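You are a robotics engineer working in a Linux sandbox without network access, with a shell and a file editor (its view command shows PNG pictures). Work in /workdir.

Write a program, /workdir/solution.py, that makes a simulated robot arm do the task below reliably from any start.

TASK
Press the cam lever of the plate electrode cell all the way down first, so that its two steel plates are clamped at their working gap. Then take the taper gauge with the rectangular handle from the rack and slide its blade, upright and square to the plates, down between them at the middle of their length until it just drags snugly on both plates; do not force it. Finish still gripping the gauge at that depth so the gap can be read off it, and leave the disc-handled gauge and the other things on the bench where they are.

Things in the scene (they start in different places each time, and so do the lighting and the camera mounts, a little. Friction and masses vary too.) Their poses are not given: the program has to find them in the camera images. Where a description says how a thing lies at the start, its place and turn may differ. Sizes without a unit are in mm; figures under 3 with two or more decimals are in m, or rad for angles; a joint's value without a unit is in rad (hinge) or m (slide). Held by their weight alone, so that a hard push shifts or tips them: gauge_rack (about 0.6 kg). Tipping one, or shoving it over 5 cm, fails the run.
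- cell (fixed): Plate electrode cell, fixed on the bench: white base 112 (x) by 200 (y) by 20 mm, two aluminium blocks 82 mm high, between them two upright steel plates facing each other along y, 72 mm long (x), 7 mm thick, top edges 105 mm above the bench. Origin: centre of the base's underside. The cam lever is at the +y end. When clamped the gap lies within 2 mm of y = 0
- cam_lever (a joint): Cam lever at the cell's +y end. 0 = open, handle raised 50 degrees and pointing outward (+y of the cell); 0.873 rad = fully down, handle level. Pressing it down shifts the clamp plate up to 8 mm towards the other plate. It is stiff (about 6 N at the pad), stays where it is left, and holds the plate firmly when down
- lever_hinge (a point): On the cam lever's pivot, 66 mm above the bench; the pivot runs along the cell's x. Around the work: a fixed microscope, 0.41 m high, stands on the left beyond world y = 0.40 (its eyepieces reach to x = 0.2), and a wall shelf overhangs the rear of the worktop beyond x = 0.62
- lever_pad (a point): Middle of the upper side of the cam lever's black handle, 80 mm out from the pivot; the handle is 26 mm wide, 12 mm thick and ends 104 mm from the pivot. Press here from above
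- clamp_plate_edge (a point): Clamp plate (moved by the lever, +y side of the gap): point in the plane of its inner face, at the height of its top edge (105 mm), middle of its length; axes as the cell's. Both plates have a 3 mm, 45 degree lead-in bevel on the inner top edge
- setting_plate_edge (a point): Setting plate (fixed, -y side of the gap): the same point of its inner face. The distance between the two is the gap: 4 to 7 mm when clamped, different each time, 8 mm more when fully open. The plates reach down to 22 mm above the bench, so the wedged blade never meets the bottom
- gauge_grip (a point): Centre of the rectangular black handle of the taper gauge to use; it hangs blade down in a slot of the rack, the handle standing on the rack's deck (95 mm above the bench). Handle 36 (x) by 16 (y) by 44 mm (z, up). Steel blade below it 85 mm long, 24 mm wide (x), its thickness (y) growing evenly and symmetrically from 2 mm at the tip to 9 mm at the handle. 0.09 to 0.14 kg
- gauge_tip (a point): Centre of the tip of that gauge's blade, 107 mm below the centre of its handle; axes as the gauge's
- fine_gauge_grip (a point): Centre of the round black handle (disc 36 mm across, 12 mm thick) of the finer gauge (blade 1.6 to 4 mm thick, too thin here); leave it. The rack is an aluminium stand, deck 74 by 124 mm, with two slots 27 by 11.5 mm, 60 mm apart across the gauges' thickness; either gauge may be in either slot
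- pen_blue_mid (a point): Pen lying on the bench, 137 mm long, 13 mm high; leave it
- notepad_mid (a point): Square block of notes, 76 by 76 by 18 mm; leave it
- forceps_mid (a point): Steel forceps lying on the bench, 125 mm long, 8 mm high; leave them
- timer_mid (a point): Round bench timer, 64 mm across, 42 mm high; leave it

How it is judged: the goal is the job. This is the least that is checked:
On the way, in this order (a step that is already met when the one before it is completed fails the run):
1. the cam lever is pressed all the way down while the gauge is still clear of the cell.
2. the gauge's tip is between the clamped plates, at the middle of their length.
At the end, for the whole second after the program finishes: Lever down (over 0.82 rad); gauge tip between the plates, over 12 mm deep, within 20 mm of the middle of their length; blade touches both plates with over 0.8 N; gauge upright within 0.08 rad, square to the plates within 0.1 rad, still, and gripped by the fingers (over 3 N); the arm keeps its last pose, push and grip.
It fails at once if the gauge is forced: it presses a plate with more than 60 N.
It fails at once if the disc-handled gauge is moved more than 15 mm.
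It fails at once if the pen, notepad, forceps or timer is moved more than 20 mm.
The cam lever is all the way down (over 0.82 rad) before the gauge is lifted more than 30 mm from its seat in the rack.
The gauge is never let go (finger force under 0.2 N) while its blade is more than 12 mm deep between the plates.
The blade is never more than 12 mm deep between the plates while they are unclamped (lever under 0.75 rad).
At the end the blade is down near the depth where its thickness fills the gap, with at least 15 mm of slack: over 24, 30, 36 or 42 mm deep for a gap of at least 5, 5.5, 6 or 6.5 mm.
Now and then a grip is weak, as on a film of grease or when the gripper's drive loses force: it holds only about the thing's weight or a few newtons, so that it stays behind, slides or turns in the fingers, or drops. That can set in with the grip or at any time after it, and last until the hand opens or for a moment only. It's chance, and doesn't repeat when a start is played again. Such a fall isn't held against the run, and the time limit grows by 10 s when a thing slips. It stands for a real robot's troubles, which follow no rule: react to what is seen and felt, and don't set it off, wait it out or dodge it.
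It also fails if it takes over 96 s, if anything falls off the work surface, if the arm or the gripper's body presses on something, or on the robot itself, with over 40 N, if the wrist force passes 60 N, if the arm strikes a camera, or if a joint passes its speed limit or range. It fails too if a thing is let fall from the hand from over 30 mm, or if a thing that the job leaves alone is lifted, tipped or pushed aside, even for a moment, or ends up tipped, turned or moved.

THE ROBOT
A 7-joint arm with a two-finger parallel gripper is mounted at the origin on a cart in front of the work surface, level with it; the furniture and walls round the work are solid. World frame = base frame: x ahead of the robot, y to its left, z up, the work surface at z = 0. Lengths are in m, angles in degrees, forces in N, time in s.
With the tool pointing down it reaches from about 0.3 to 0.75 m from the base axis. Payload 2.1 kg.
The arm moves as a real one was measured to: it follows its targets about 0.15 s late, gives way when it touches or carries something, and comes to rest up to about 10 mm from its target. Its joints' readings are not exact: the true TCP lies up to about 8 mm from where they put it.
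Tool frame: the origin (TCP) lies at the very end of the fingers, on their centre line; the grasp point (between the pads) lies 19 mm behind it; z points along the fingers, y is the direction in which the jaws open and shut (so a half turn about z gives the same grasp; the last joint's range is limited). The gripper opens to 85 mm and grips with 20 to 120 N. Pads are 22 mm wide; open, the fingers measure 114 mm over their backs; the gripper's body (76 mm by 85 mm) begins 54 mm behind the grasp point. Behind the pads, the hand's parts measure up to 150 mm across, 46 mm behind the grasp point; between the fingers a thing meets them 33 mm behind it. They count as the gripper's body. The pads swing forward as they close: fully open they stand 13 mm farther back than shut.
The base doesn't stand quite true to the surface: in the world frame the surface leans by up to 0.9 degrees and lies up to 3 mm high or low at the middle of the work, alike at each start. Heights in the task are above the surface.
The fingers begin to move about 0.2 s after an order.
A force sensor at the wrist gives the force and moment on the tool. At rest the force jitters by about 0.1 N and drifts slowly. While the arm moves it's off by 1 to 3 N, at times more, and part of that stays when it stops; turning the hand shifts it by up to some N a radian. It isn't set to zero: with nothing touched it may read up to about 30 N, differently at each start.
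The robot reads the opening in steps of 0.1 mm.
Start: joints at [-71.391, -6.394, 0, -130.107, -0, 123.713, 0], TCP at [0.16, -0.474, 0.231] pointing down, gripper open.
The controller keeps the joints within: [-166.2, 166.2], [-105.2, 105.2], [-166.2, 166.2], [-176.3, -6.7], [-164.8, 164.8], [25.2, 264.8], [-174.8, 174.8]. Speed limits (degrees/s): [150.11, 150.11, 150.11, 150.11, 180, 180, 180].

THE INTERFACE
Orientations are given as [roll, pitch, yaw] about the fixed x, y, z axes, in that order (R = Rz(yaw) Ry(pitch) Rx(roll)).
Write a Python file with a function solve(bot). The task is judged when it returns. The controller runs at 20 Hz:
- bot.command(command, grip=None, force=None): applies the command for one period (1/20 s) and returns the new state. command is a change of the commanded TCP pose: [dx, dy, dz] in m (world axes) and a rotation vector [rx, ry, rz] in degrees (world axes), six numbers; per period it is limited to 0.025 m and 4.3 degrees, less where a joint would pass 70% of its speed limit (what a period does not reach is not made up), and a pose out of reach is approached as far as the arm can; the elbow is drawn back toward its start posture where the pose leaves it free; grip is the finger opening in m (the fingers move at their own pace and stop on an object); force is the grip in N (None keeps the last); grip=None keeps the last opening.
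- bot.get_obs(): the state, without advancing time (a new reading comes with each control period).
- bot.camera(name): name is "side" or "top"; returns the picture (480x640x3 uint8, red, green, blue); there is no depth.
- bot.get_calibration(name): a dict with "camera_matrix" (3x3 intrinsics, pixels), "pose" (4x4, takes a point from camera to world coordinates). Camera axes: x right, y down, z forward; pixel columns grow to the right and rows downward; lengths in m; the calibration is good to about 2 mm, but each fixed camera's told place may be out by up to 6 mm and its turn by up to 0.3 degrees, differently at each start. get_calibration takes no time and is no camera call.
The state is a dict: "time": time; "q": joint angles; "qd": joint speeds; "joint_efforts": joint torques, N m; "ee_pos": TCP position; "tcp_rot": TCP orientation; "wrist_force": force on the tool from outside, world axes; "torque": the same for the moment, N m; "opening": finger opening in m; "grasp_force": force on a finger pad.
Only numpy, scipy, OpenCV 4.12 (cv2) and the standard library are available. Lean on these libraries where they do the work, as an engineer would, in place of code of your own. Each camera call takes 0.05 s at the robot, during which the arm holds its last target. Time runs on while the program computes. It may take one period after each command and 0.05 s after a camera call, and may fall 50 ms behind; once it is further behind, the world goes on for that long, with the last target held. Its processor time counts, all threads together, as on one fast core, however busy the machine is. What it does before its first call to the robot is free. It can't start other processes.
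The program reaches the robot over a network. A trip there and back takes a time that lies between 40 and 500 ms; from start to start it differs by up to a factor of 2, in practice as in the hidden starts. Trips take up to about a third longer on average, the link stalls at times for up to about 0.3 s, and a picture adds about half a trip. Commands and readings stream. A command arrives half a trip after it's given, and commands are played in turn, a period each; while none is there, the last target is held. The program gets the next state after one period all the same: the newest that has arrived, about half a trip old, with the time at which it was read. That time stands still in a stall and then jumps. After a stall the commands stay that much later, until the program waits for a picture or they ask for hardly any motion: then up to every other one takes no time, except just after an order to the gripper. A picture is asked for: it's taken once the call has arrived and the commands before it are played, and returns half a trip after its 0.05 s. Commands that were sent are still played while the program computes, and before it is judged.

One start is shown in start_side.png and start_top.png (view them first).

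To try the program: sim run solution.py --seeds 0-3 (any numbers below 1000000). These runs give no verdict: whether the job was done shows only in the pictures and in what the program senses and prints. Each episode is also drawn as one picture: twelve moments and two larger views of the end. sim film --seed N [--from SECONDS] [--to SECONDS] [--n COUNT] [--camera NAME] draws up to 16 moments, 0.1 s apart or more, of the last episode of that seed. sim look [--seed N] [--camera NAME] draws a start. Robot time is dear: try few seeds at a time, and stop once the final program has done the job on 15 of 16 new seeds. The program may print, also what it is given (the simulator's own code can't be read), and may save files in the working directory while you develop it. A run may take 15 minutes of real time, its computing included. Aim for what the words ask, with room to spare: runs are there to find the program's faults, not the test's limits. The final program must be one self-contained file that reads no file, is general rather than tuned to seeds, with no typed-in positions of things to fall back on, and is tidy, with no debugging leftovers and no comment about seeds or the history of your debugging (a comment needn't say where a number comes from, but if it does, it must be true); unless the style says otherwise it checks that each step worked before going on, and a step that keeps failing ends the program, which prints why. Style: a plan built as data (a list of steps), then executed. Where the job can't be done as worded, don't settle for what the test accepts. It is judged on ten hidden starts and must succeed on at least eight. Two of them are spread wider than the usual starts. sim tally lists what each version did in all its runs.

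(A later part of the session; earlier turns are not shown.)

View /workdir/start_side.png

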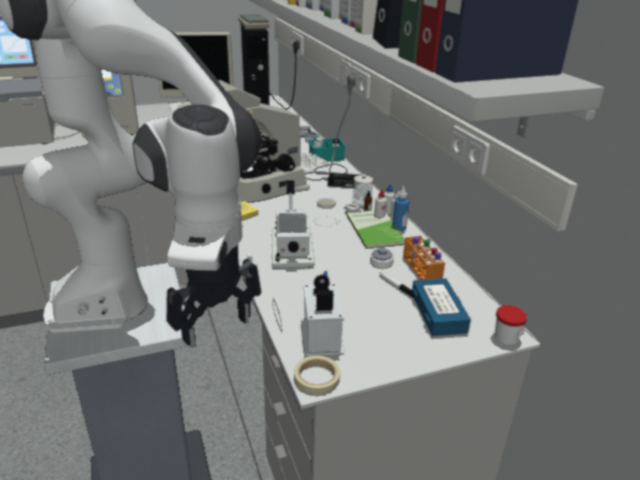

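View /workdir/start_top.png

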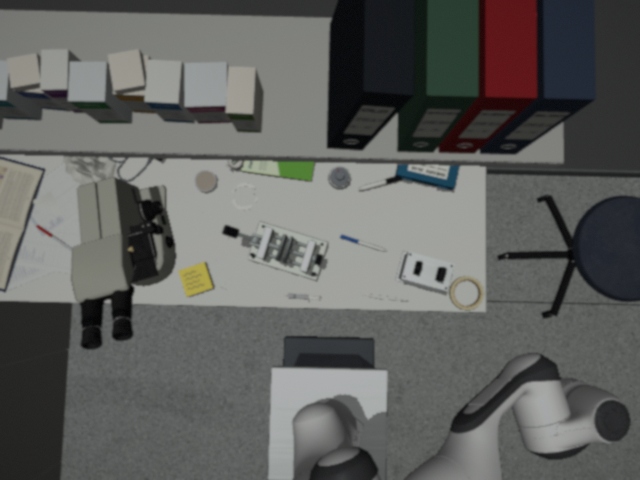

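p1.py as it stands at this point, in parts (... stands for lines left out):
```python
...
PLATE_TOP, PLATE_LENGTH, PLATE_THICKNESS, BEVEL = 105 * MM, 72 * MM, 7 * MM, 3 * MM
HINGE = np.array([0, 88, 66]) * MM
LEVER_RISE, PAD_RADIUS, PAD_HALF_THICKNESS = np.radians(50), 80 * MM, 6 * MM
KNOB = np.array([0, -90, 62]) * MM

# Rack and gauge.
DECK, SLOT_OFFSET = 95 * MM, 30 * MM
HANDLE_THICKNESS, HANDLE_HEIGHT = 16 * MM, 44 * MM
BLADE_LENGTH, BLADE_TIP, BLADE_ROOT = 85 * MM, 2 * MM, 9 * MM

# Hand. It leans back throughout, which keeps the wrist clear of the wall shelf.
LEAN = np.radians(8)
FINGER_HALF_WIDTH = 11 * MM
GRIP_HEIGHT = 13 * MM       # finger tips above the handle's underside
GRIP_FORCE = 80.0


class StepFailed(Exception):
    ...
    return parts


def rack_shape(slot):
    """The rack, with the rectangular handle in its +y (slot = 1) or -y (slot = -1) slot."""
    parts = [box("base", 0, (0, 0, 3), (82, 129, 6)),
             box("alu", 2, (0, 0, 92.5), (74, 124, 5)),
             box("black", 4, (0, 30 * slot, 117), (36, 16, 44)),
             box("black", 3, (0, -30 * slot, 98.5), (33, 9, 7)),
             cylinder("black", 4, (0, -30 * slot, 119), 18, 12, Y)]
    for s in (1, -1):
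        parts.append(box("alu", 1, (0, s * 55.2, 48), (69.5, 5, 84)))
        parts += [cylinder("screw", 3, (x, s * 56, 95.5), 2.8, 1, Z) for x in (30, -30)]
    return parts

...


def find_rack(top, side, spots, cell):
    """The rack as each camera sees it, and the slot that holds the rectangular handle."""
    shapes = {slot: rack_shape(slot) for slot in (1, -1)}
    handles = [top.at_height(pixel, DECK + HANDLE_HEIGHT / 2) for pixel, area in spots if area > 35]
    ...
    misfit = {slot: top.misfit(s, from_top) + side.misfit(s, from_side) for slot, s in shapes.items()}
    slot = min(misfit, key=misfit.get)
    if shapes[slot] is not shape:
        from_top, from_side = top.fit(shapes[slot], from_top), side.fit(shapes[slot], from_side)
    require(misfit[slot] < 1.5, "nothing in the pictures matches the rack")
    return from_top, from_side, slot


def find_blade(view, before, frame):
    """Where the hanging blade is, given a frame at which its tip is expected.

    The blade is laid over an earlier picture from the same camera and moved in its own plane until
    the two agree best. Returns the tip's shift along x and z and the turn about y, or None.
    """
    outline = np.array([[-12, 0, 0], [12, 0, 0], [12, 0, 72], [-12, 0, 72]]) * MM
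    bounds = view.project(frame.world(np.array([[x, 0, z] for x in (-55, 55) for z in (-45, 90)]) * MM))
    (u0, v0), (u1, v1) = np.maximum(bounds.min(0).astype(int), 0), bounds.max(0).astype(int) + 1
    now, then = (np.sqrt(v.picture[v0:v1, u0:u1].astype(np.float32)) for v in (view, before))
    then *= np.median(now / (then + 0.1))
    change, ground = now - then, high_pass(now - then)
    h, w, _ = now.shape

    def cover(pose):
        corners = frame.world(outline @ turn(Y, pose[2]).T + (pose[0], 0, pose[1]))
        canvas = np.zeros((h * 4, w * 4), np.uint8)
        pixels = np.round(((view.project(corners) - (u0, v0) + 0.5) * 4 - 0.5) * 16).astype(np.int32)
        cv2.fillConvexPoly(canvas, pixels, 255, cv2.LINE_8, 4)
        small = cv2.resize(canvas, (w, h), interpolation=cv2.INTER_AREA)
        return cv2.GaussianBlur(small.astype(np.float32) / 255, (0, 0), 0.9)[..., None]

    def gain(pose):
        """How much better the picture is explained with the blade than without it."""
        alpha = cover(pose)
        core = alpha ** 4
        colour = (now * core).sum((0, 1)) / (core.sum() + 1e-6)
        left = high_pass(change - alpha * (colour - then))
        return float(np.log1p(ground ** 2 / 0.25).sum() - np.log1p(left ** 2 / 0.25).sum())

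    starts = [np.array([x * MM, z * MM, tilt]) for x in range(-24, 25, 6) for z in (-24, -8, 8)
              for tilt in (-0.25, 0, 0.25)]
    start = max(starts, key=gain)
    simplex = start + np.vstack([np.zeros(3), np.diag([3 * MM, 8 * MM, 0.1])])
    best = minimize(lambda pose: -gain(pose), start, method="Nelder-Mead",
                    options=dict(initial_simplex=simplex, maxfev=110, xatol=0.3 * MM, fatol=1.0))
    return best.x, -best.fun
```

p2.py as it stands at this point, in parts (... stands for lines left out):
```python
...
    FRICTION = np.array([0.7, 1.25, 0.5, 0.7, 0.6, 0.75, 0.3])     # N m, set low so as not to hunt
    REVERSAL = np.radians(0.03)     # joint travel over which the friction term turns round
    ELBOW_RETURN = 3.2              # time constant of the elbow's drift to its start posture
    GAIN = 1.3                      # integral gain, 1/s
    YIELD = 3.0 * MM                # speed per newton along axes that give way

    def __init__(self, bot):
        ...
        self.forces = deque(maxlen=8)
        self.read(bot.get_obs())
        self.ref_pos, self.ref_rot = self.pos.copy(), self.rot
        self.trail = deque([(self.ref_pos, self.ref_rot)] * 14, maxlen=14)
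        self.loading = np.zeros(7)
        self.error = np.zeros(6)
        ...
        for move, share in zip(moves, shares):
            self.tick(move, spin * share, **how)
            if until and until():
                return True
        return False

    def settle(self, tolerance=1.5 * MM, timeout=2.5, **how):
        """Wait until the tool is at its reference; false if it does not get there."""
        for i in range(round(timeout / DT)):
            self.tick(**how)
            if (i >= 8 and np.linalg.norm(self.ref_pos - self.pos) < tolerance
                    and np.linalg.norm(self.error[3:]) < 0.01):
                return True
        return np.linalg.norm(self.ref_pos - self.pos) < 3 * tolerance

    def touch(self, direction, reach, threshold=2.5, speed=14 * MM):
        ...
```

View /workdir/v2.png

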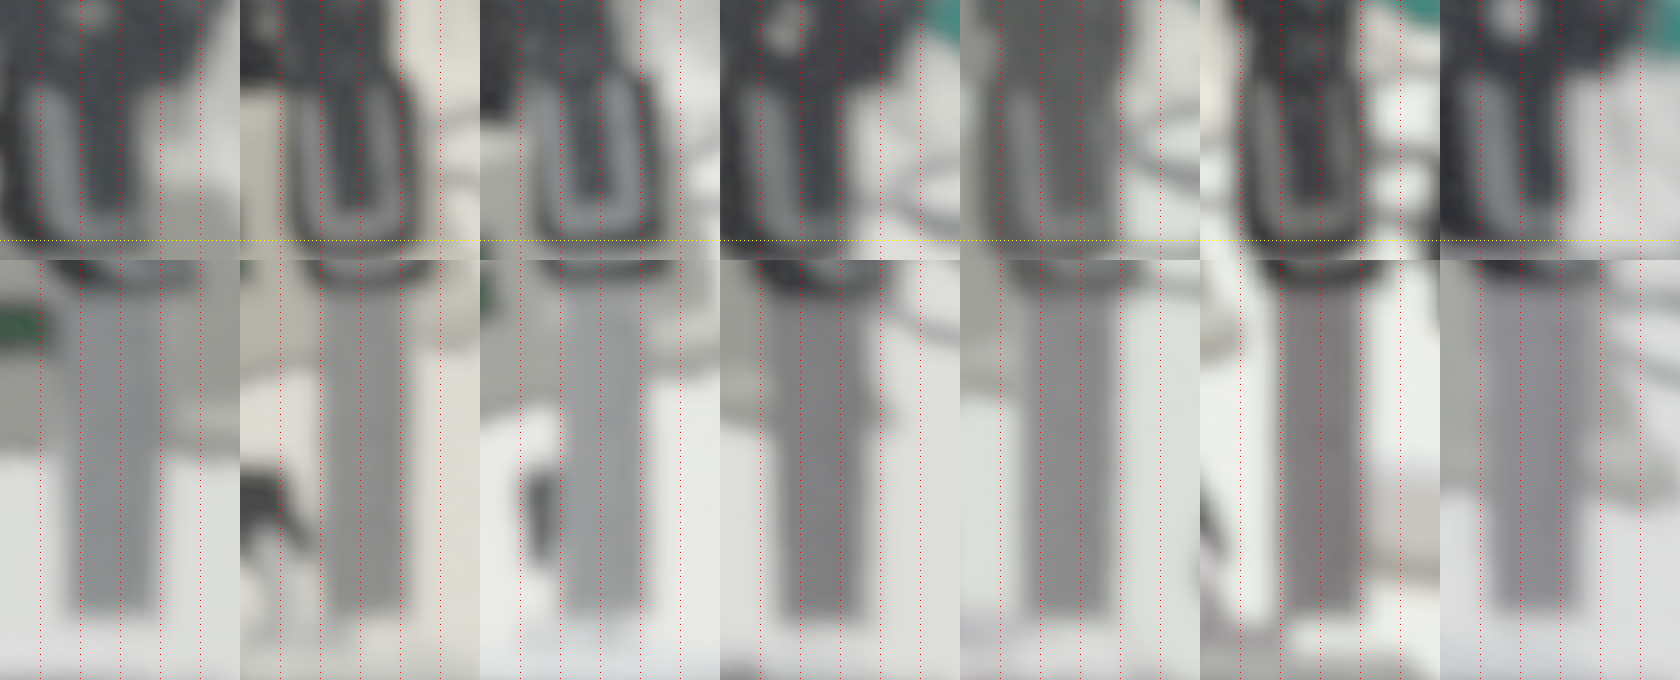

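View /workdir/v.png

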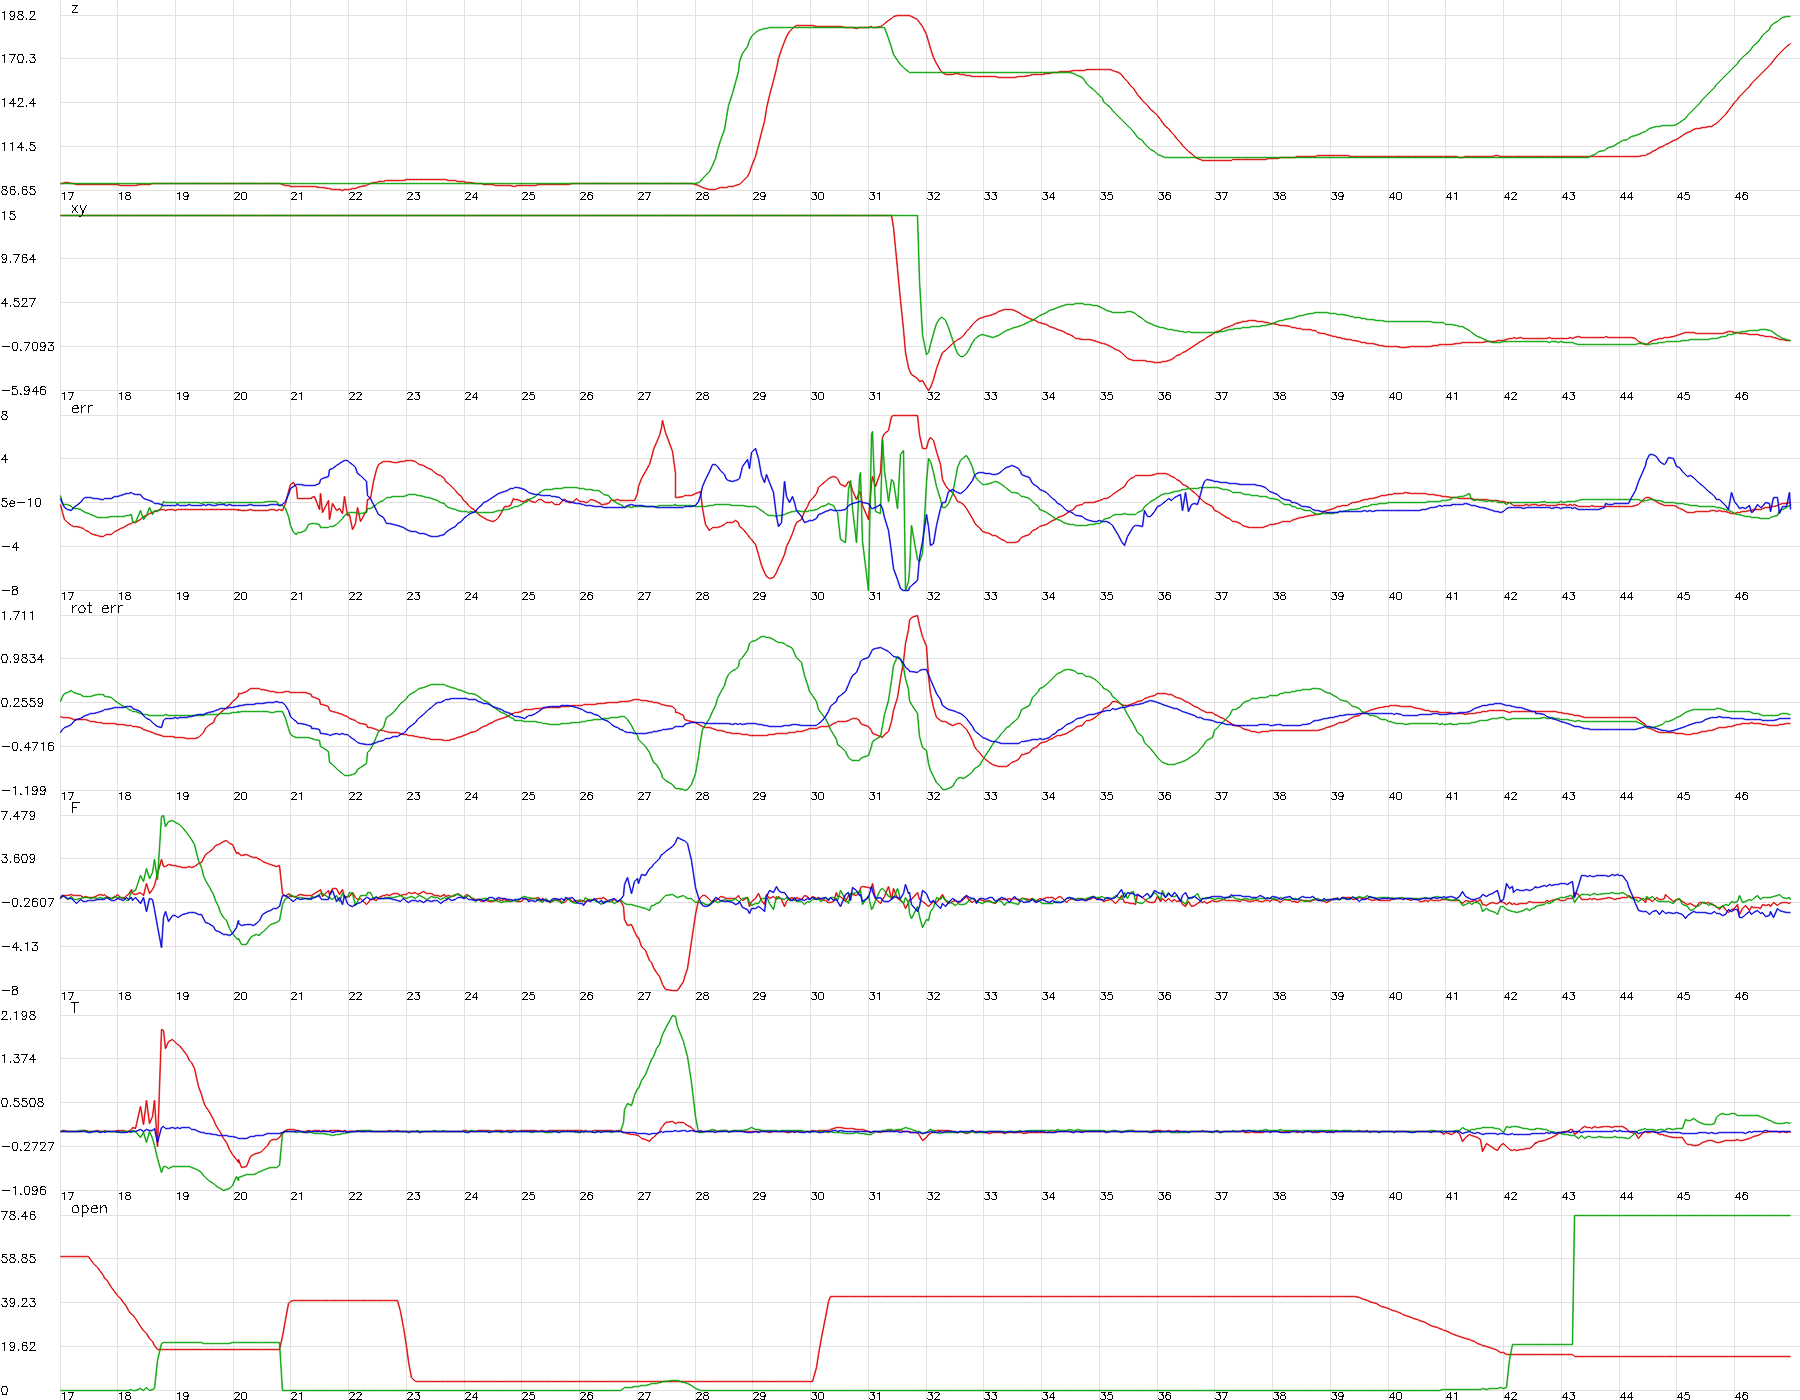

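```bash
cd /workdir; python3 - <<'E'
s=open('p1.py').read()
s=s[:s.index('def find_blade')]
s=s.replace("""KNOB = np.array([0, -90, 62]) * MM
""","""KNOB = np.array([0, -90, 62]) * MM
BLOCK_TOP = np.array([0, -60, 82]) * MM     # middle of the top of the block behind the setting plate
""")
s=s.replace("""BLADE_LENGTH, BLADE_TIP, BLADE_ROOT = 85 * MM, 2 * MM, 9 * MM
""","""BLADE_LENGTH, BLADE_TIP, BLADE_ROOT = 85 * MM, 2 * MM, 9 * MM
CELL_TO_RACK_BIAS = np.array([0, -3.5, 3]) * MM     # the arm's measure of that way, less the top camera's
""")
s=s.replace("""GRIP_HEIGHT = 13 * MM       # finger tips above the handle's underside
GRIP_FORCE = 80.0
""","""PAD_SQUASH = 0.4 * MM                               # the opening reads this much short in a light grip
GRIP = np.array([3, 0, 13]) * MM                    # finger tips, from the middle of the handle's underside
TIP_TO_HAND = GRIP + Z * BLADE_LENGTH
TIP_TO_PADS = Z * (TIP_TO_HAND[2] + 15 * MM)        # what the gauge turns about if it slips
GRIP_FORCE, FULL_FORCE, WEAK_FORCE = 70.0, 120.0, 10.0
""")
s+='''def find_blade(view, before, frame):
    """How the blade hangs, given the frame at which its tip is expected.

    A blade is laid over an earlier picture of the same place and moved in its own plane until that
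    looks most like the new picture. Returns the shift of the tip, the turn about y, and a score.
    """
    outline = np.array([[-12, 0, 0], [12, 0, 0], [12, 0, 72], [-12, 0, 72]]) * MM - TIP_TO_PADS
    bounds = view.project(frame.world(np.array([[x, 0, z] for x in (-70, 70) for z in (-45, 90)]) * MM))
    (u0, v0), (u1, v1) = np.maximum(bounds.min(0).astype(int), 0), bounds.max(0).astype(int) + 1
    now, then = (np.sqrt(v.picture[v0:v1, u0:u1].astype(np.float32)) for v in (view, before))
    then *= np.median(now / (then + 0.1))
    h, w, _ = now.shape

    def corners(pose):
        return outline @ turn(Y, pose[2]).T + TIP_TO_PADS + (pose[0], 0, pose[1])

    def unexplained(difference):
        return float(np.log1p(high_pass(difference) ** 2 / 0.25).sum())

    def cost(pose):
        pixels = ((view.project(frame.world(corners(pose))) - (u0, v0) + 0.5) * 4 - 0.5) * 16
        canvas = cv2.fillConvexPoly(np.zeros((h * 4, w * 4), np.uint8), np.int32(pixels.round()), 255, cv2.LINE_8, 4)
        alpha = cv2.resize(canvas, (w, h), interpolation=cv2.INTER_AREA).astype(np.float32) / 255
        alpha = cv2.GaussianBlur(alpha, (0, 0), 0.9)[..., None]
        colour = (now * alpha ** 4).sum((0, 1)) / ((alpha ** 4).sum() + 1e-6)
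        return unexplained(now - then - alpha * (colour - then))

    start = min((np.array([x * MM, z * MM, tilt]) for x in (-6, 0, 6) for z in (-24, -12, 0, 12)
                 for tilt in np.linspace(-0.4, 0.4, 11)), key=cost)
    simplex = start + np.vstack([np.zeros(3), np.diag([3 * MM, 6 * MM, 0.04])])
    best = minimize(cost, start, method="Nelder-Mead", options=dict(initial_simplex=simplex, maxfev=120))
    return corners(best.x)[:2].mean(0), best.x[2], unexplained(now - then) - best.fun


def read_depth(view, cell, fingers):
    """Depth of the blade in the gap, from where the black handle ends above the plates."""
    heights = np.arange(PLATE_TOP + 5 * MM, fingers[2], 0.5 * MM)
    grid = np.stack(np.broadcast_arrays(fingers[0] - GRIP[0] + np.arange(-6, 7, 3) * MM, 0, heights[:, None]), -1)
    pixels = view.project(cell.world(grid)).astype(np.float32)
    profile = cv2.remap(view.grey, pixels[..., 0], pixels[..., 1], cv2.INTER_LINEAR).mean(1)
    edge = heights[np.argmax(profile[:-8] - profile[8:]) + 4]
    return BLADE_LENGTH - (edge - PLATE_TOP)


'''
open('p1.py','w').write(s)

s=open('p2.py').read()
s=s.replace("GAIN = 1.3 ","GAIN = 0.9 ").replace("YIELD = 3.0","YIELD = 2.2").replace("* 14, maxlen=14","* 17, maxlen=17").replace("> 0.07\n","> 0.08\n")
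a=s.index('    def glide');b=s.index('    def settle')
s=s[:a]+'''    def hold(self, seconds, **gripper):
        """Leave the target exactly where it is."""
        for _ in range(round(seconds / DT)):
            self.trail.append((self.ref_pos, self.ref_rot))
            self.read(self.bot.command(np.zeros(6), **gripper))

    def glide(self, *points, rot=None, speed=0.3, until=None, **how):
        """Follow lines through `points`, easing in, out and round corners. True if `until` stopped it."""
        path = np.array([self.ref_pos, *points])
        stations = np.r_[0, np.cumsum(np.linalg.norm(np.diff(path, axis=0), axis=1) + 1e-9)]
        spin = np.zeros(3) if rot is None else Rotation.from_matrix(rot @ self.ref_rot.T).as_rotvec()
        count = int(np.ceil(max(stations[-1] / speed, np.linalg.norm(spin) / 0.8) / DT))
        share = np.linspace(0, 1, count + 1)
        track = [np.interp(share * stations[-1], stations, c) for c in path.T] + [share * c for c in spin]
        ramp = np.hanning(3 + round(1.8 * np.sqrt(speed) / DT))[1:-1]
        for twist in np.transpose([np.convolve(np.diff(c), ramp / ramp.sum()) for c in track]):
            self.tick(twist[:3], twist[3:], **how)
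            if until and until():
                return True
        return False

    def rise(self, height, speed=0.2, **how):
        if self.ref_pos[2] < height:
            self.glide(np.r_[self.ref_pos[:2], height], speed=speed, **how)

'''+s[b:]
s=s.replace('''        """Wait until the tool is at its reference; false if it does not get there."""''','''        """Wait until the tool is at its reference."""''').replace('''                return True
        return np.linalg.norm(self.ref_pos - self.pos) < 3 * tolerance
''','''                return
        require(np.linalg.norm(self.ref_pos - self.pos) < 8 * MM, "the arm did not get to where it was sent")
''')
open('p2.py','w').write(s)

s=open('p3.py').read()
s=s[:s.index('class Job')]+'''class Job:
    """The steps of the job, and what they find out for one another."""
    TRAVEL_HEIGHT = 0.19
    HOVER = 25 * MM         # blade tip above the plates before it goes in

    def __init__(self, bot):
        self.arm = Arm(bot)
        self.regripped = False

    # Finding and clamping the cell.

    def survey(self):
        top, side = self.arm.look("top"), self.arm.look("side")
        spots, shape = top.dark_spots(), cell_shape()
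        self.cell_top = find_cell(top, spots, shape)
        self.cell_side = side.refind(shape, self.cell_top)
        self.rack_top, self.slot = find_rack(top, side, spots, self.cell_top)
        self.cell = self.cell_top
        offset, twist = self.cell_side.origin - self.cell.origin, self.cell_side.yaw - self.cell.yaw
        if abs(twist) < 0.025:      # the side view judges x as well as the top view does, y less well
            self.cell = Frame(self.cell.origin + offset * (0.45, 0.2, 0), self.cell.yaw + 0.4 * twist)

    def press_lever(self):
        """Follow the pad round its arc with shut fingers, then lean on it until it is at its stop."""
        arm, cell = self.arm, self.cell
        arc = [cell.world(HINGE + turn(X, angle) @ [0, PAD_RADIUS, PAD_HALF_THICKNESS])
               for angle in np.linspace(LEVER_RISE, 0, 8)]
        start, lean_on = arc[0] + Z * 22 * MM, [cell.y, Z]
        arm.rise(self.TRAVEL_HEIGHT)
        arm.glide(np.r_[start[:2], self.TRAVEL_HEIGHT], rot=hand_rotation(cell.yaw), grip=0.0, force=60)
        arm.glide(start, speed=0.08)
        arm.settle(3 * MM)
        arm.tare()
        arm.glide(*arc, speed=0.035, press=lean_on, until=lambda: arm.force()[2] > 15)
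        arm.glide(arm.ref_pos - Z * 45 * MM, speed=0.015, press=lean_on, until=lambda: arm.force()[2] > 15)
        arm.hold(0.3)
        height = arm.pos[2]
        arm.hold(0.3)
        stopped = height - arm.pos[2] < 1.5 * MM and arm.force()[2] > 13
        offset = arm.pos[2] - FINGER_HALF_WIDTH * np.sin(LEAN) - arc[-1][2]
        arm.rise(PLATE_TOP + 35 * MM, speed=0.15, press=lean_on)
        require(stopped and abs(offset) < 12 * MM, "the lever did not come down to its stop")
        self.cell = cell.shifted(Z * offset)

    def feel_plates(self):
        """Take the clamped plates lightly between the fingers: that gives the gap and its middle."""
        arm, cell = self.arm, self.cell
        arm.rise(PLATE_TOP + 30 * MM)
        arm.glide(cell.world([0, 0, PLATE_TOP + 30 * MM]), speed=0.2, grip=60 * MM)
        arm.glide(cell.world([0, 0, PLATE_TOP - 14 * MM]), speed=0.08)
        arm.settle(2 * MM)
        self.close_gently(cell.y, 2 * PLATE_THICKNESS + 4 * MM, 30 * MM)
        self.gap = arm.opening + PAD_SQUASH - 2 * PLATE_THICKNESS
        middle = cell.local(arm.pos)[1]
        arm.hold(0.6, grip=40 * MM)
        require(3 * MM < self.gap < 7.6 * MM, f"{self.gap / MM:.1f} mm is no working gap", "press lever")
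        self.cell = cell.shifted(cell.y * middle)
        self.snug = BEVEL + BLADE_LENGTH * (self.gap - BLADE_TIP) / (BLADE_ROOT - BLADE_TIP)

    def feel_plate_ends(self):
        """Touch the plates' near ends for the middle of their length, then picture the place empty."""
        arm, cell = self.arm, self.cell
        reach = PLATE_LENGTH / 2 + FINGER_HALF_WIDTH
        arm.glide(cell.world([-reach - 20 * MM, 0, PLATE_TOP - 14 * MM]), speed=0.12)
        arm.hold(0.2)
        arm.settle(3 * MM, grip=4 * MM)
        arm.tare()
        contact = arm.touch(cell.x, 44 * MM)
        require(contact is not None, "the plates' ends were not felt", "feel plates")
        self.cell = cell = cell.shifted(cell.x * (cell.local(contact)[0] + reach))
        arm.glide(cell.world([-reach - 30 * MM, 0, PLATE_TOP - 14 * MM]), cell.world([-0.1, 0, self.TRAVEL_HEIGHT]),
                  speed=0.15, press=[cell.x])
        self.empty_cell = arm.look("side")
        self.rack = self.rack_top.shifted(cell.origin - self.cell_top.origin + CELL_TO_RACK_BIAS)

    # Gripping.

    def close_gently(self, axis, width, rate):
        """Shut the fingers on something `width` thick, letting it centre the hand along `axis`."""
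        arm = self.arm
        arm.tare()
        opening = arm.opening
        while opening > width - 3 * MM and arm.squeeze < 8:
            opening -= rate * DT * (0.25 if abs(axis @ arm.force()) > 0.6 else 1)
            arm.tick(soft=[axis], slack=0.3, grip=opening, force=20)
        arm.hold(0.7, grip=0.0)

    def close_on_handle(self, frame):
        self.close_gently(frame.y, HANDLE_THICKNESS, 10 * MM)
        self.arm.wait(0.8, soft=[frame.x, frame.y], force=GRIP_FORCE)
        require(abs(self.arm.opening - HANDLE_THICKNESS) < 2.5 * MM, "the handle is not between the fingers")
        require(self.arm.squeeze > WEAK_FORCE, "the grip is weak")

    def take_handle(self, frame, underside):
        """Come down over the upright handle whose underside is at this point of `frame`, and grip it."""
        arm = self.arm
        grip = frame.world(underside + GRIP)
        over = grip + Z * HANDLE_HEIGHT
        if np.linalg.norm((grip - arm.ref_pos)[:2]) > 20 * MM:
            arm.rise(self.TRAVEL_HEIGHT)
            arm.glide(np.r_[over[:2], self.TRAVEL_HEIGHT], over, rot=hand_rotation(frame.yaw), grip=42 * MM)
        else:
            arm.hold(0.8, grip=42 * MM)
            arm.glide(np.r_[grip[:2], arm.ref_pos[2]], rot=hand_rotation(frame.yaw), speed=0.05)
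        arm.settle(2 * MM)
        arm.tare()
        if arm.glide(grip, speed=0.04, until=lambda: arm.force()[2] > 4):
            arm.rise(over[2], speed=0.1)
            raise StepFailed("the fingers ran into something")
        arm.settle()
        self.close_on_handle(frame)

    def gauge_lost(self):
        return self.arm.opening < HANDLE_THICKNESS / 2

    def grip_failing(self):
        return self.gauge_lost() or self.arm.squeeze < WEAK_FORCE

    def grip_holds(self):
        """Whether the grip is sound, if need be after squeezing harder."""
        if self.grip_failing() and not self.gauge_lost():
            self.arm.hold(0.7, force=FULL_FORCE)
        return not self.grip_failing()

    # Fetching the gauge.

    def grip_gauge(self):
        self.take_handle(self.rack, np.array([0, self.slot * SLOT_OFFSET, DECK]))

    def lift_gauge(self):
        """Draw the blade straight out, yielding sideways so as not to drag the rack."""
        arm, seat = self.arm, self.arm.ref_pos[2]
        soft = [self.rack.x, self.rack.y]
        for height, speed, slack in ((20 * MM, 0.018, 0.6), (BLADE_LENGTH + 5 * MM, 0.04, 1.0)):
            while arm.ref_pos[2] < seat + height - MM:
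                arm.rise(seat + height, speed, soft=soft, slack=slack, until=self.grip_failing)
                if self.grip_holds():
                    continue
                require(not self.gauge_lost(), "the gauge stayed behind in the rack", "grip gauge")
                if arm.ref_pos[2] < seat + BLADE_LENGTH - 5 * MM:
                    arm.glide(np.r_[arm.ref_pos[:2], seat], speed=0.04, soft=soft,
                              until=lambda: arm.force()[2] > 4 or self.gauge_lost())
                    arm.hold(0.5)
                    raise StepFailed("the grip went weak, so the gauge was set back", "grip gauge")
                break
        arm.rise(seat + BLADE_LENGTH + HANDLE_HEIGHT + 25 * MM, speed=0.12)
        require(not self.gauge_lost(), "the gauge fell as it left the rack", "look for gauge")

    def carry_gauge(self):
        arm, cell = self.arm, self.cell
        self.tip_to_hand = TIP_TO_HAND
        hover = cell.world(Z * (PLATE_TOP + self.HOVER) + TIP_TO_HAND)
        arm.glide(np.r_[hover[:2], arm.ref_pos[2]], hover, rot=hand_rotation(cell.yaw), speed=0.2,
                  until=self.gauge_lost)
        require(not self.gauge_lost(), "the gauge fell on the way", "look for gauge")

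    def inspect_gauge(self):
        """See that the blade still hangs as it was gripped, and where exactly its tip is."""
        arm = self.arm
        arm.settle()
        view = arm.look("side")
        arm.hold(DT)
        expected = self.cell_side.world(self.cell.local(arm.pos) - TIP_TO_HAND)
        shift, self.tilt, score = find_blade(view, self.empty_cell, Frame(expected, self.cell.yaw))
        print('blade',shift*1e3,np.degrees(self.tilt),score)
        if score < 200:
            print("The blade does not stand out in the picture; going by feel.")
            shift, self.tilt = np.zeros(3), 0.0
        self.tip_to_hand = TIP_TO_HAND - shift
        holds = self.grip_holds()
        require(not self.gauge_lost(), "the gauge fell at the cell", "look for gauge")
        require(holds, "the grip is weak", "regrip on block")
        require(abs(self.tilt) < 0.05 and np.abs(shift).max() < 11 * MM,
                "the gauge has moved in the fingers", "regrip on block")

    # Gauging.

    def depth(self):
        return PLATE_TOP - (self.cell.local(self.arm.pos) - self.tip_to_hand)[2]

    def hand_at(self, depth):
        """Where the hand is when the blade is this deep, at the middle of the plates."""
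        return self.cell.world(Z * (PLATE_TOP - depth) + self.tip_to_hand)

    def lower_blade(self, depth, speed):
        """Go down to `depth`, yielding across the gap, unless the blade drags before that."""
        arm = self.arm
        while arm.ref_pos[2] > self.hand_at(depth)[2] + MM:
            stopped = arm.glide(np.r_[arm.ref_pos[:2], self.hand_at(depth)[2]], speed=speed, press=[Z],
                                soft=[self.cell.y], slack=0.4,
                                until=lambda: arm.force()[2] > 2.0 or self.grip_failing())
            if stopped:
                arm.hold(0.9)
                self.require_grip_in_gap()
                if arm.force(6)[2] > 2.0:
                    return True
        return False

    def require_grip_in_gap(self):
        holds = self.grip_holds()
        require(not self.gauge_lost(), "the gauge slid out of the fingers", "regrip in gap")
        require(holds, "the grip is weak", "withdraw blade")

    def insert_blade(self):
        arm = self.arm
        arm.glide(self.hand_at(-8 * MM), speed=0.03)
        arm.settle(1 * MM)
        arm.tare()
        if not (self.lower_blade(self.snug - 10 * MM, 0.015) or self.lower_blade(self.snug + 16 * MM, 0.007)):
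            arm.hold(0.9)

    def confirm_fit(self):
        """The blade must drag, on both plates and not just one, at the depth where it fills the gap."""
        arm = self.arm
        seen = read_depth(arm.look("side"), self.cell_side, self.cell.local(arm.pos))
        arm.hold(0.4)
        self.require_grip_in_gap()
        _, sideways, drag = arm.force(6) @ self.cell.R
        print('fit',self.snug*1e3,self.depth()*1e3,seen*1e3,arm.force(6)@self.cell.R)
        require(max(seen, self.depth()) > self.snug - 9 * MM, "the blade stopped short", "withdraw blade")
        require(drag > 1.2 and abs(sideways) < drag, "the blade does not drag on both plates", "withdraw blade")
        print(f"Done: gap {self.gap / MM:.1f} mm, blade {seen / MM:.0f} mm deep, dragging with {drag:.1f} N.")

    # Recovering.

    def withdraw_blade(self):
        arm = self.arm
        arm.rise(self.hand_at(-5 * MM)[2], 0.025, press=[Z], soft=[self.cell.y], until=self.gauge_lost)
        arm.hold(0.4)
        require(not self.gauge_lost(), "the gauge stayed behind in the gap", "regrip in gap")
        arm.glide(self.hand_at(-self.HOVER), speed=0.05)

    def regrip_on_block(self):
        """Stand the blade on the cell's block, loosen the fingers round the handle and grip afresh."""
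        arm, cell = self.arm, self.cell
        upright = turn(cell.y, -self.tilt) @ hand_rotation(cell.yaw)
        standing = cell.world(BLOCK_TOP + turn(Y, -self.tilt) @ self.tip_to_hand)
        if not self.standing:
            arm.rise(self.hand_at(-15 * MM)[2], speed=0.05)
            arm.glide(np.r_[standing[:2], arm.ref_pos[2]], rot=upright, speed=0.08)
            arm.glide(standing + Z * 12 * MM, speed=0.04, until=lambda: arm.force()[2] > 4)
            arm.settle(2 * MM)
            arm.tare()
            contact = arm.touch(-Z, 24 * MM, threshold=1.2, speed=10 * MM)
            require(not self.gauge_lost(), "the gauge fell at the cell", "look for gauge")
            require(contact is not None, "the block was not felt under the blade")
        self.standing = True
        arm.hold(0.8, grip=HANDLE_THICKNESS + 9 * MM)
        arm.glide(cell.world(BLOCK_TOP + TIP_TO_HAND), rot=hand_rotation(cell.yaw), speed=0.03)
        arm.settle()
        self.close_on_handle(cell)
        self.standing, self.tip_to_hand, self.tilt = False, TIP_TO_HAND, 0.0
        hover = self.hand_at(-self.HOVER)
        arm.rise(hover[2], speed=0.06)
        arm.glide(hover, speed=0.1)
        require(not self.gauge_lost(), "the gauge fell at the cell", "look for gauge")

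    def regrip_in_gap(self):
        """Take hold of the gauge where it has wedged itself, and seat it."""
        self.arm.hold(0.3)
        self.arm.rise(self.arm.pos[2] + 3 * MM, speed=0.05)
        self.tip_to_hand = TIP_TO_HAND
        self.take_handle(self.cell, Z * (PLATE_TOP + BLADE_LENGTH - self.snug))
        self.lower_blade(self.snug + 16 * MM, 0.007)

    def look_for_gauge(self):
        """A fallen gauge can be taken up again only if it has dropped back into its slot."""
        arm = self.arm
        arm.rise(self.TRAVEL_HEIGHT)
        arm.glide(self.cell.world([-0.1, 0.05, self.TRAVEL_HEIGHT]), grip=42 * MM)
        top, full = arm.look("top"), rack_shape(self.slot)
        require(top.misfit(full, self.rack_top) < top.misfit(rack_shape(self.slot, False), self.rack_top) - 0.1,
                "the gauge is not in its slot, and cannot be picked up lying down")


# A step is tried until it has failed `tries` times. The plan goes on with `then`, or else the next step.
Step = namedtuple("Step", "name action tries then", defaults=[None])

PLAN = [
    Step("survey", Job.survey, 3),
    Step("press lever", Job.press_lever, 2),
    Step("feel plates", Job.feel_plates, 2),
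    Step("feel plate ends", Job.feel_plate_ends, 2),
    Step("grip gauge", Job.grip_gauge, 3),
    Step("lift gauge", Job.lift_gauge, 4),
    Step("carry gauge", Job.carry_gauge, 3),
    Step("inspect gauge", Job.inspect_gauge, 3),
    Step("insert blade", Job.insert_blade, 3),
    Step("confirm fit", Job.confirm_fit, 3, then="done"),
    # Reached only when a step fails and names one of these.
    Step("withdraw blade", Job.withdraw_blade, 2, then="inspect gauge"),
    Step("regrip on block", Job.regrip_on_block, 3, then="insert blade"),
    Step("regrip in gap", Job.regrip_in_gap, 2, then="confirm fit"),
    Step("look for gauge", Job.look_for_gauge, 1, then="grip gauge"),
]


def solve(bot):
    job = Job(bot)
    names = [step.name for step in PLAN]
    failures = dict.fromkeys(names, 0)
    name = names[0]
    while name != "done":
        index = names.index(name)
        step = PLAN[index]
        try:
            step.action(job)
            name = step.then or names[index + 1]
        except StepFailed as failure:
            failures[name] += 1
            print(f"{job.arm.state['time']:.1f} s, {name}: {failure}.")
            if failures[name] >= step.tries:
                print(f"Giving up at '{name}': {failure}.")
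                return
            name = failure.resume or name
'''
s=s.replace("        self.regripped = False\n","        self.standing = False   # the gauge stands on the cell's block, between loosened fingers\n        self.tilt = 0.0\n")
open('p3.py','w').write(s)
s=open('p1.py').read()
s=s.replace("def rack_shape(slot):","def rack_shape(slot, with_gauge=True):").replace("""             box("black", 4, (0, 30 * slot, 117), (36, 16, 44)),
""","").replace("""18, 12, Y)]
""","""18, 12, Y)]
    if with_gauge:
        parts.append(box("black", 4, (0, 30 * slot, 117), (36, 16, 44)))
""").replace("return from_top, from_side, slot","return from_top, slot").replace("from_top, from_side = top.fit(shapes[slot], from_top), side.fit(shapes[slot], from_side)","from_top = top.fit(shapes[slot], from_top)").replace("The rack as each camera sees it, and the slot that holds the rectangular handle.","The rack in the top view, and the slot in which both views show the rectangular handle.")
open('p1.py','w').write(s)
E
bash go.sh 7-12; python3 pics.py 7 8 11
```

View /workdir/v2.png

```text
seed 7: ran (56.24 s, 0.25 s of it while the program computed)
  peaks (forces smoothed over 0.04 s; joint_speed as a share of its limit): {'wrist_N': 27.9, 'joint_speed': 0.26}
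    blade [-1.7641  0.     -0.7836] 0.5097856318987234 982.5712890625
    fit 29.98142857142859 32.54950805661053 35.99999999999998 [-0.6267 -0.5871  3.7668]
    Done: gap 4.2 mm, blade 36 mm deep, dragging with 3.8 N.
seed 8: ran (59.63 s, 0.47 s of it while the program computed)
  peaks (forces smoothed over 0.04 s; joint_speed as a share of its limit): {'wrist_N': 27.85, 'joint_speed': 0.31}
    blade [0.8366 0.     0.5215] -0.1048179541186621 654.2646484375
    fit 47.74642857142858 50.95096975701653 55.49999999999999 [-0.8787 -0.5243  4.3461]
    Done: gap 5.7 mm, blade 55 mm deep, dragging with 4.3 N.
seed 9: ran (54.02 s, 0.42 s of it while the program computed)
  peaks (forces smoothed over 0.04 s; joint_speed as a share of its limit): {'wrist_N': 22.75, 'joint_speed': 0.36}
    blade [-0.1722  0.     -1.5854] 0.41502931926095227 1031.0850830078125
    fit 33.21142857142858 35.98751144862963 39.99999999999998 [-0.6924 -0.7454  3.8712]
    Done: gap 4.5 mm, blade 40 mm deep, dragging with 3.9 N.
seed 10: ran (58.07 s, 0.43 s of it while the program computed)
  peaks (forces smoothed over 0.04 s; joint_speed as a share of its limit): {'wrist_N': 27.24, 'joint_speed': 0.39}
    blade [-3.4422  0.     -0.4701] 0.9816997117418093 737.4281616210938
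    fit 44.5164285714286 48.21616328459133 51.99999999999999 [-0.9499 -0.8582  4.4587]
    Done: gap 5.4 mm, blade 52 mm deep, dragging with 4.5 N.
seed 11: ran (56.38 s, 0.48 s of it while the program computed)
  peaks (forces smoothed over 0.04 s; joint_speed as a share of its limit): {'wrist_N': 25.37, 'joint_speed': 0.37}
    blade [-2.8625  0.     -2.2456] -0.3455607615740247 792.0743103027344
    fit 28.366428571428575 30.432940757290403 32.99999999999997 [-0.5451 -0.8172  3.637 ]
    Done: gap 4.1 mm, blade 33 mm deep, dragging with 3.6 N.
seed 12: ran (58.25 s, 0.33 s of it while the program computed)
  peaks (forces smoothed over 0.04 s; joint_speed as a share of its limit): {'wrist_N': 24.8, 'joint_speed': 0.27}
    blade [-0.2729  0.     -2.1443] 0.21651372370551586 911.74755859375
    fit 52.59142857142859 56.89414688654818 59.0 [-0.8606 -0.8306  4.4796]
    Done: gap 6.1 mm, blade 59 mm deep, dragging with 4.5 N.
seed 7 drawn, picture: /workdir/pics/film_28_7.png
seed 8 drawn, picture: /workdir/pics/film_28_8.png
seed 9 drawn, picture: /workdir/pics/film_28_9.png
seed 10 drawn, picture: /workdir/pics/film_28_10.png
seed 11 drawn, picture: /workdir/pics/film_28_11.png
seed 12 drawn, picture: /workdir/pics/film_28_12.png
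6 run
```

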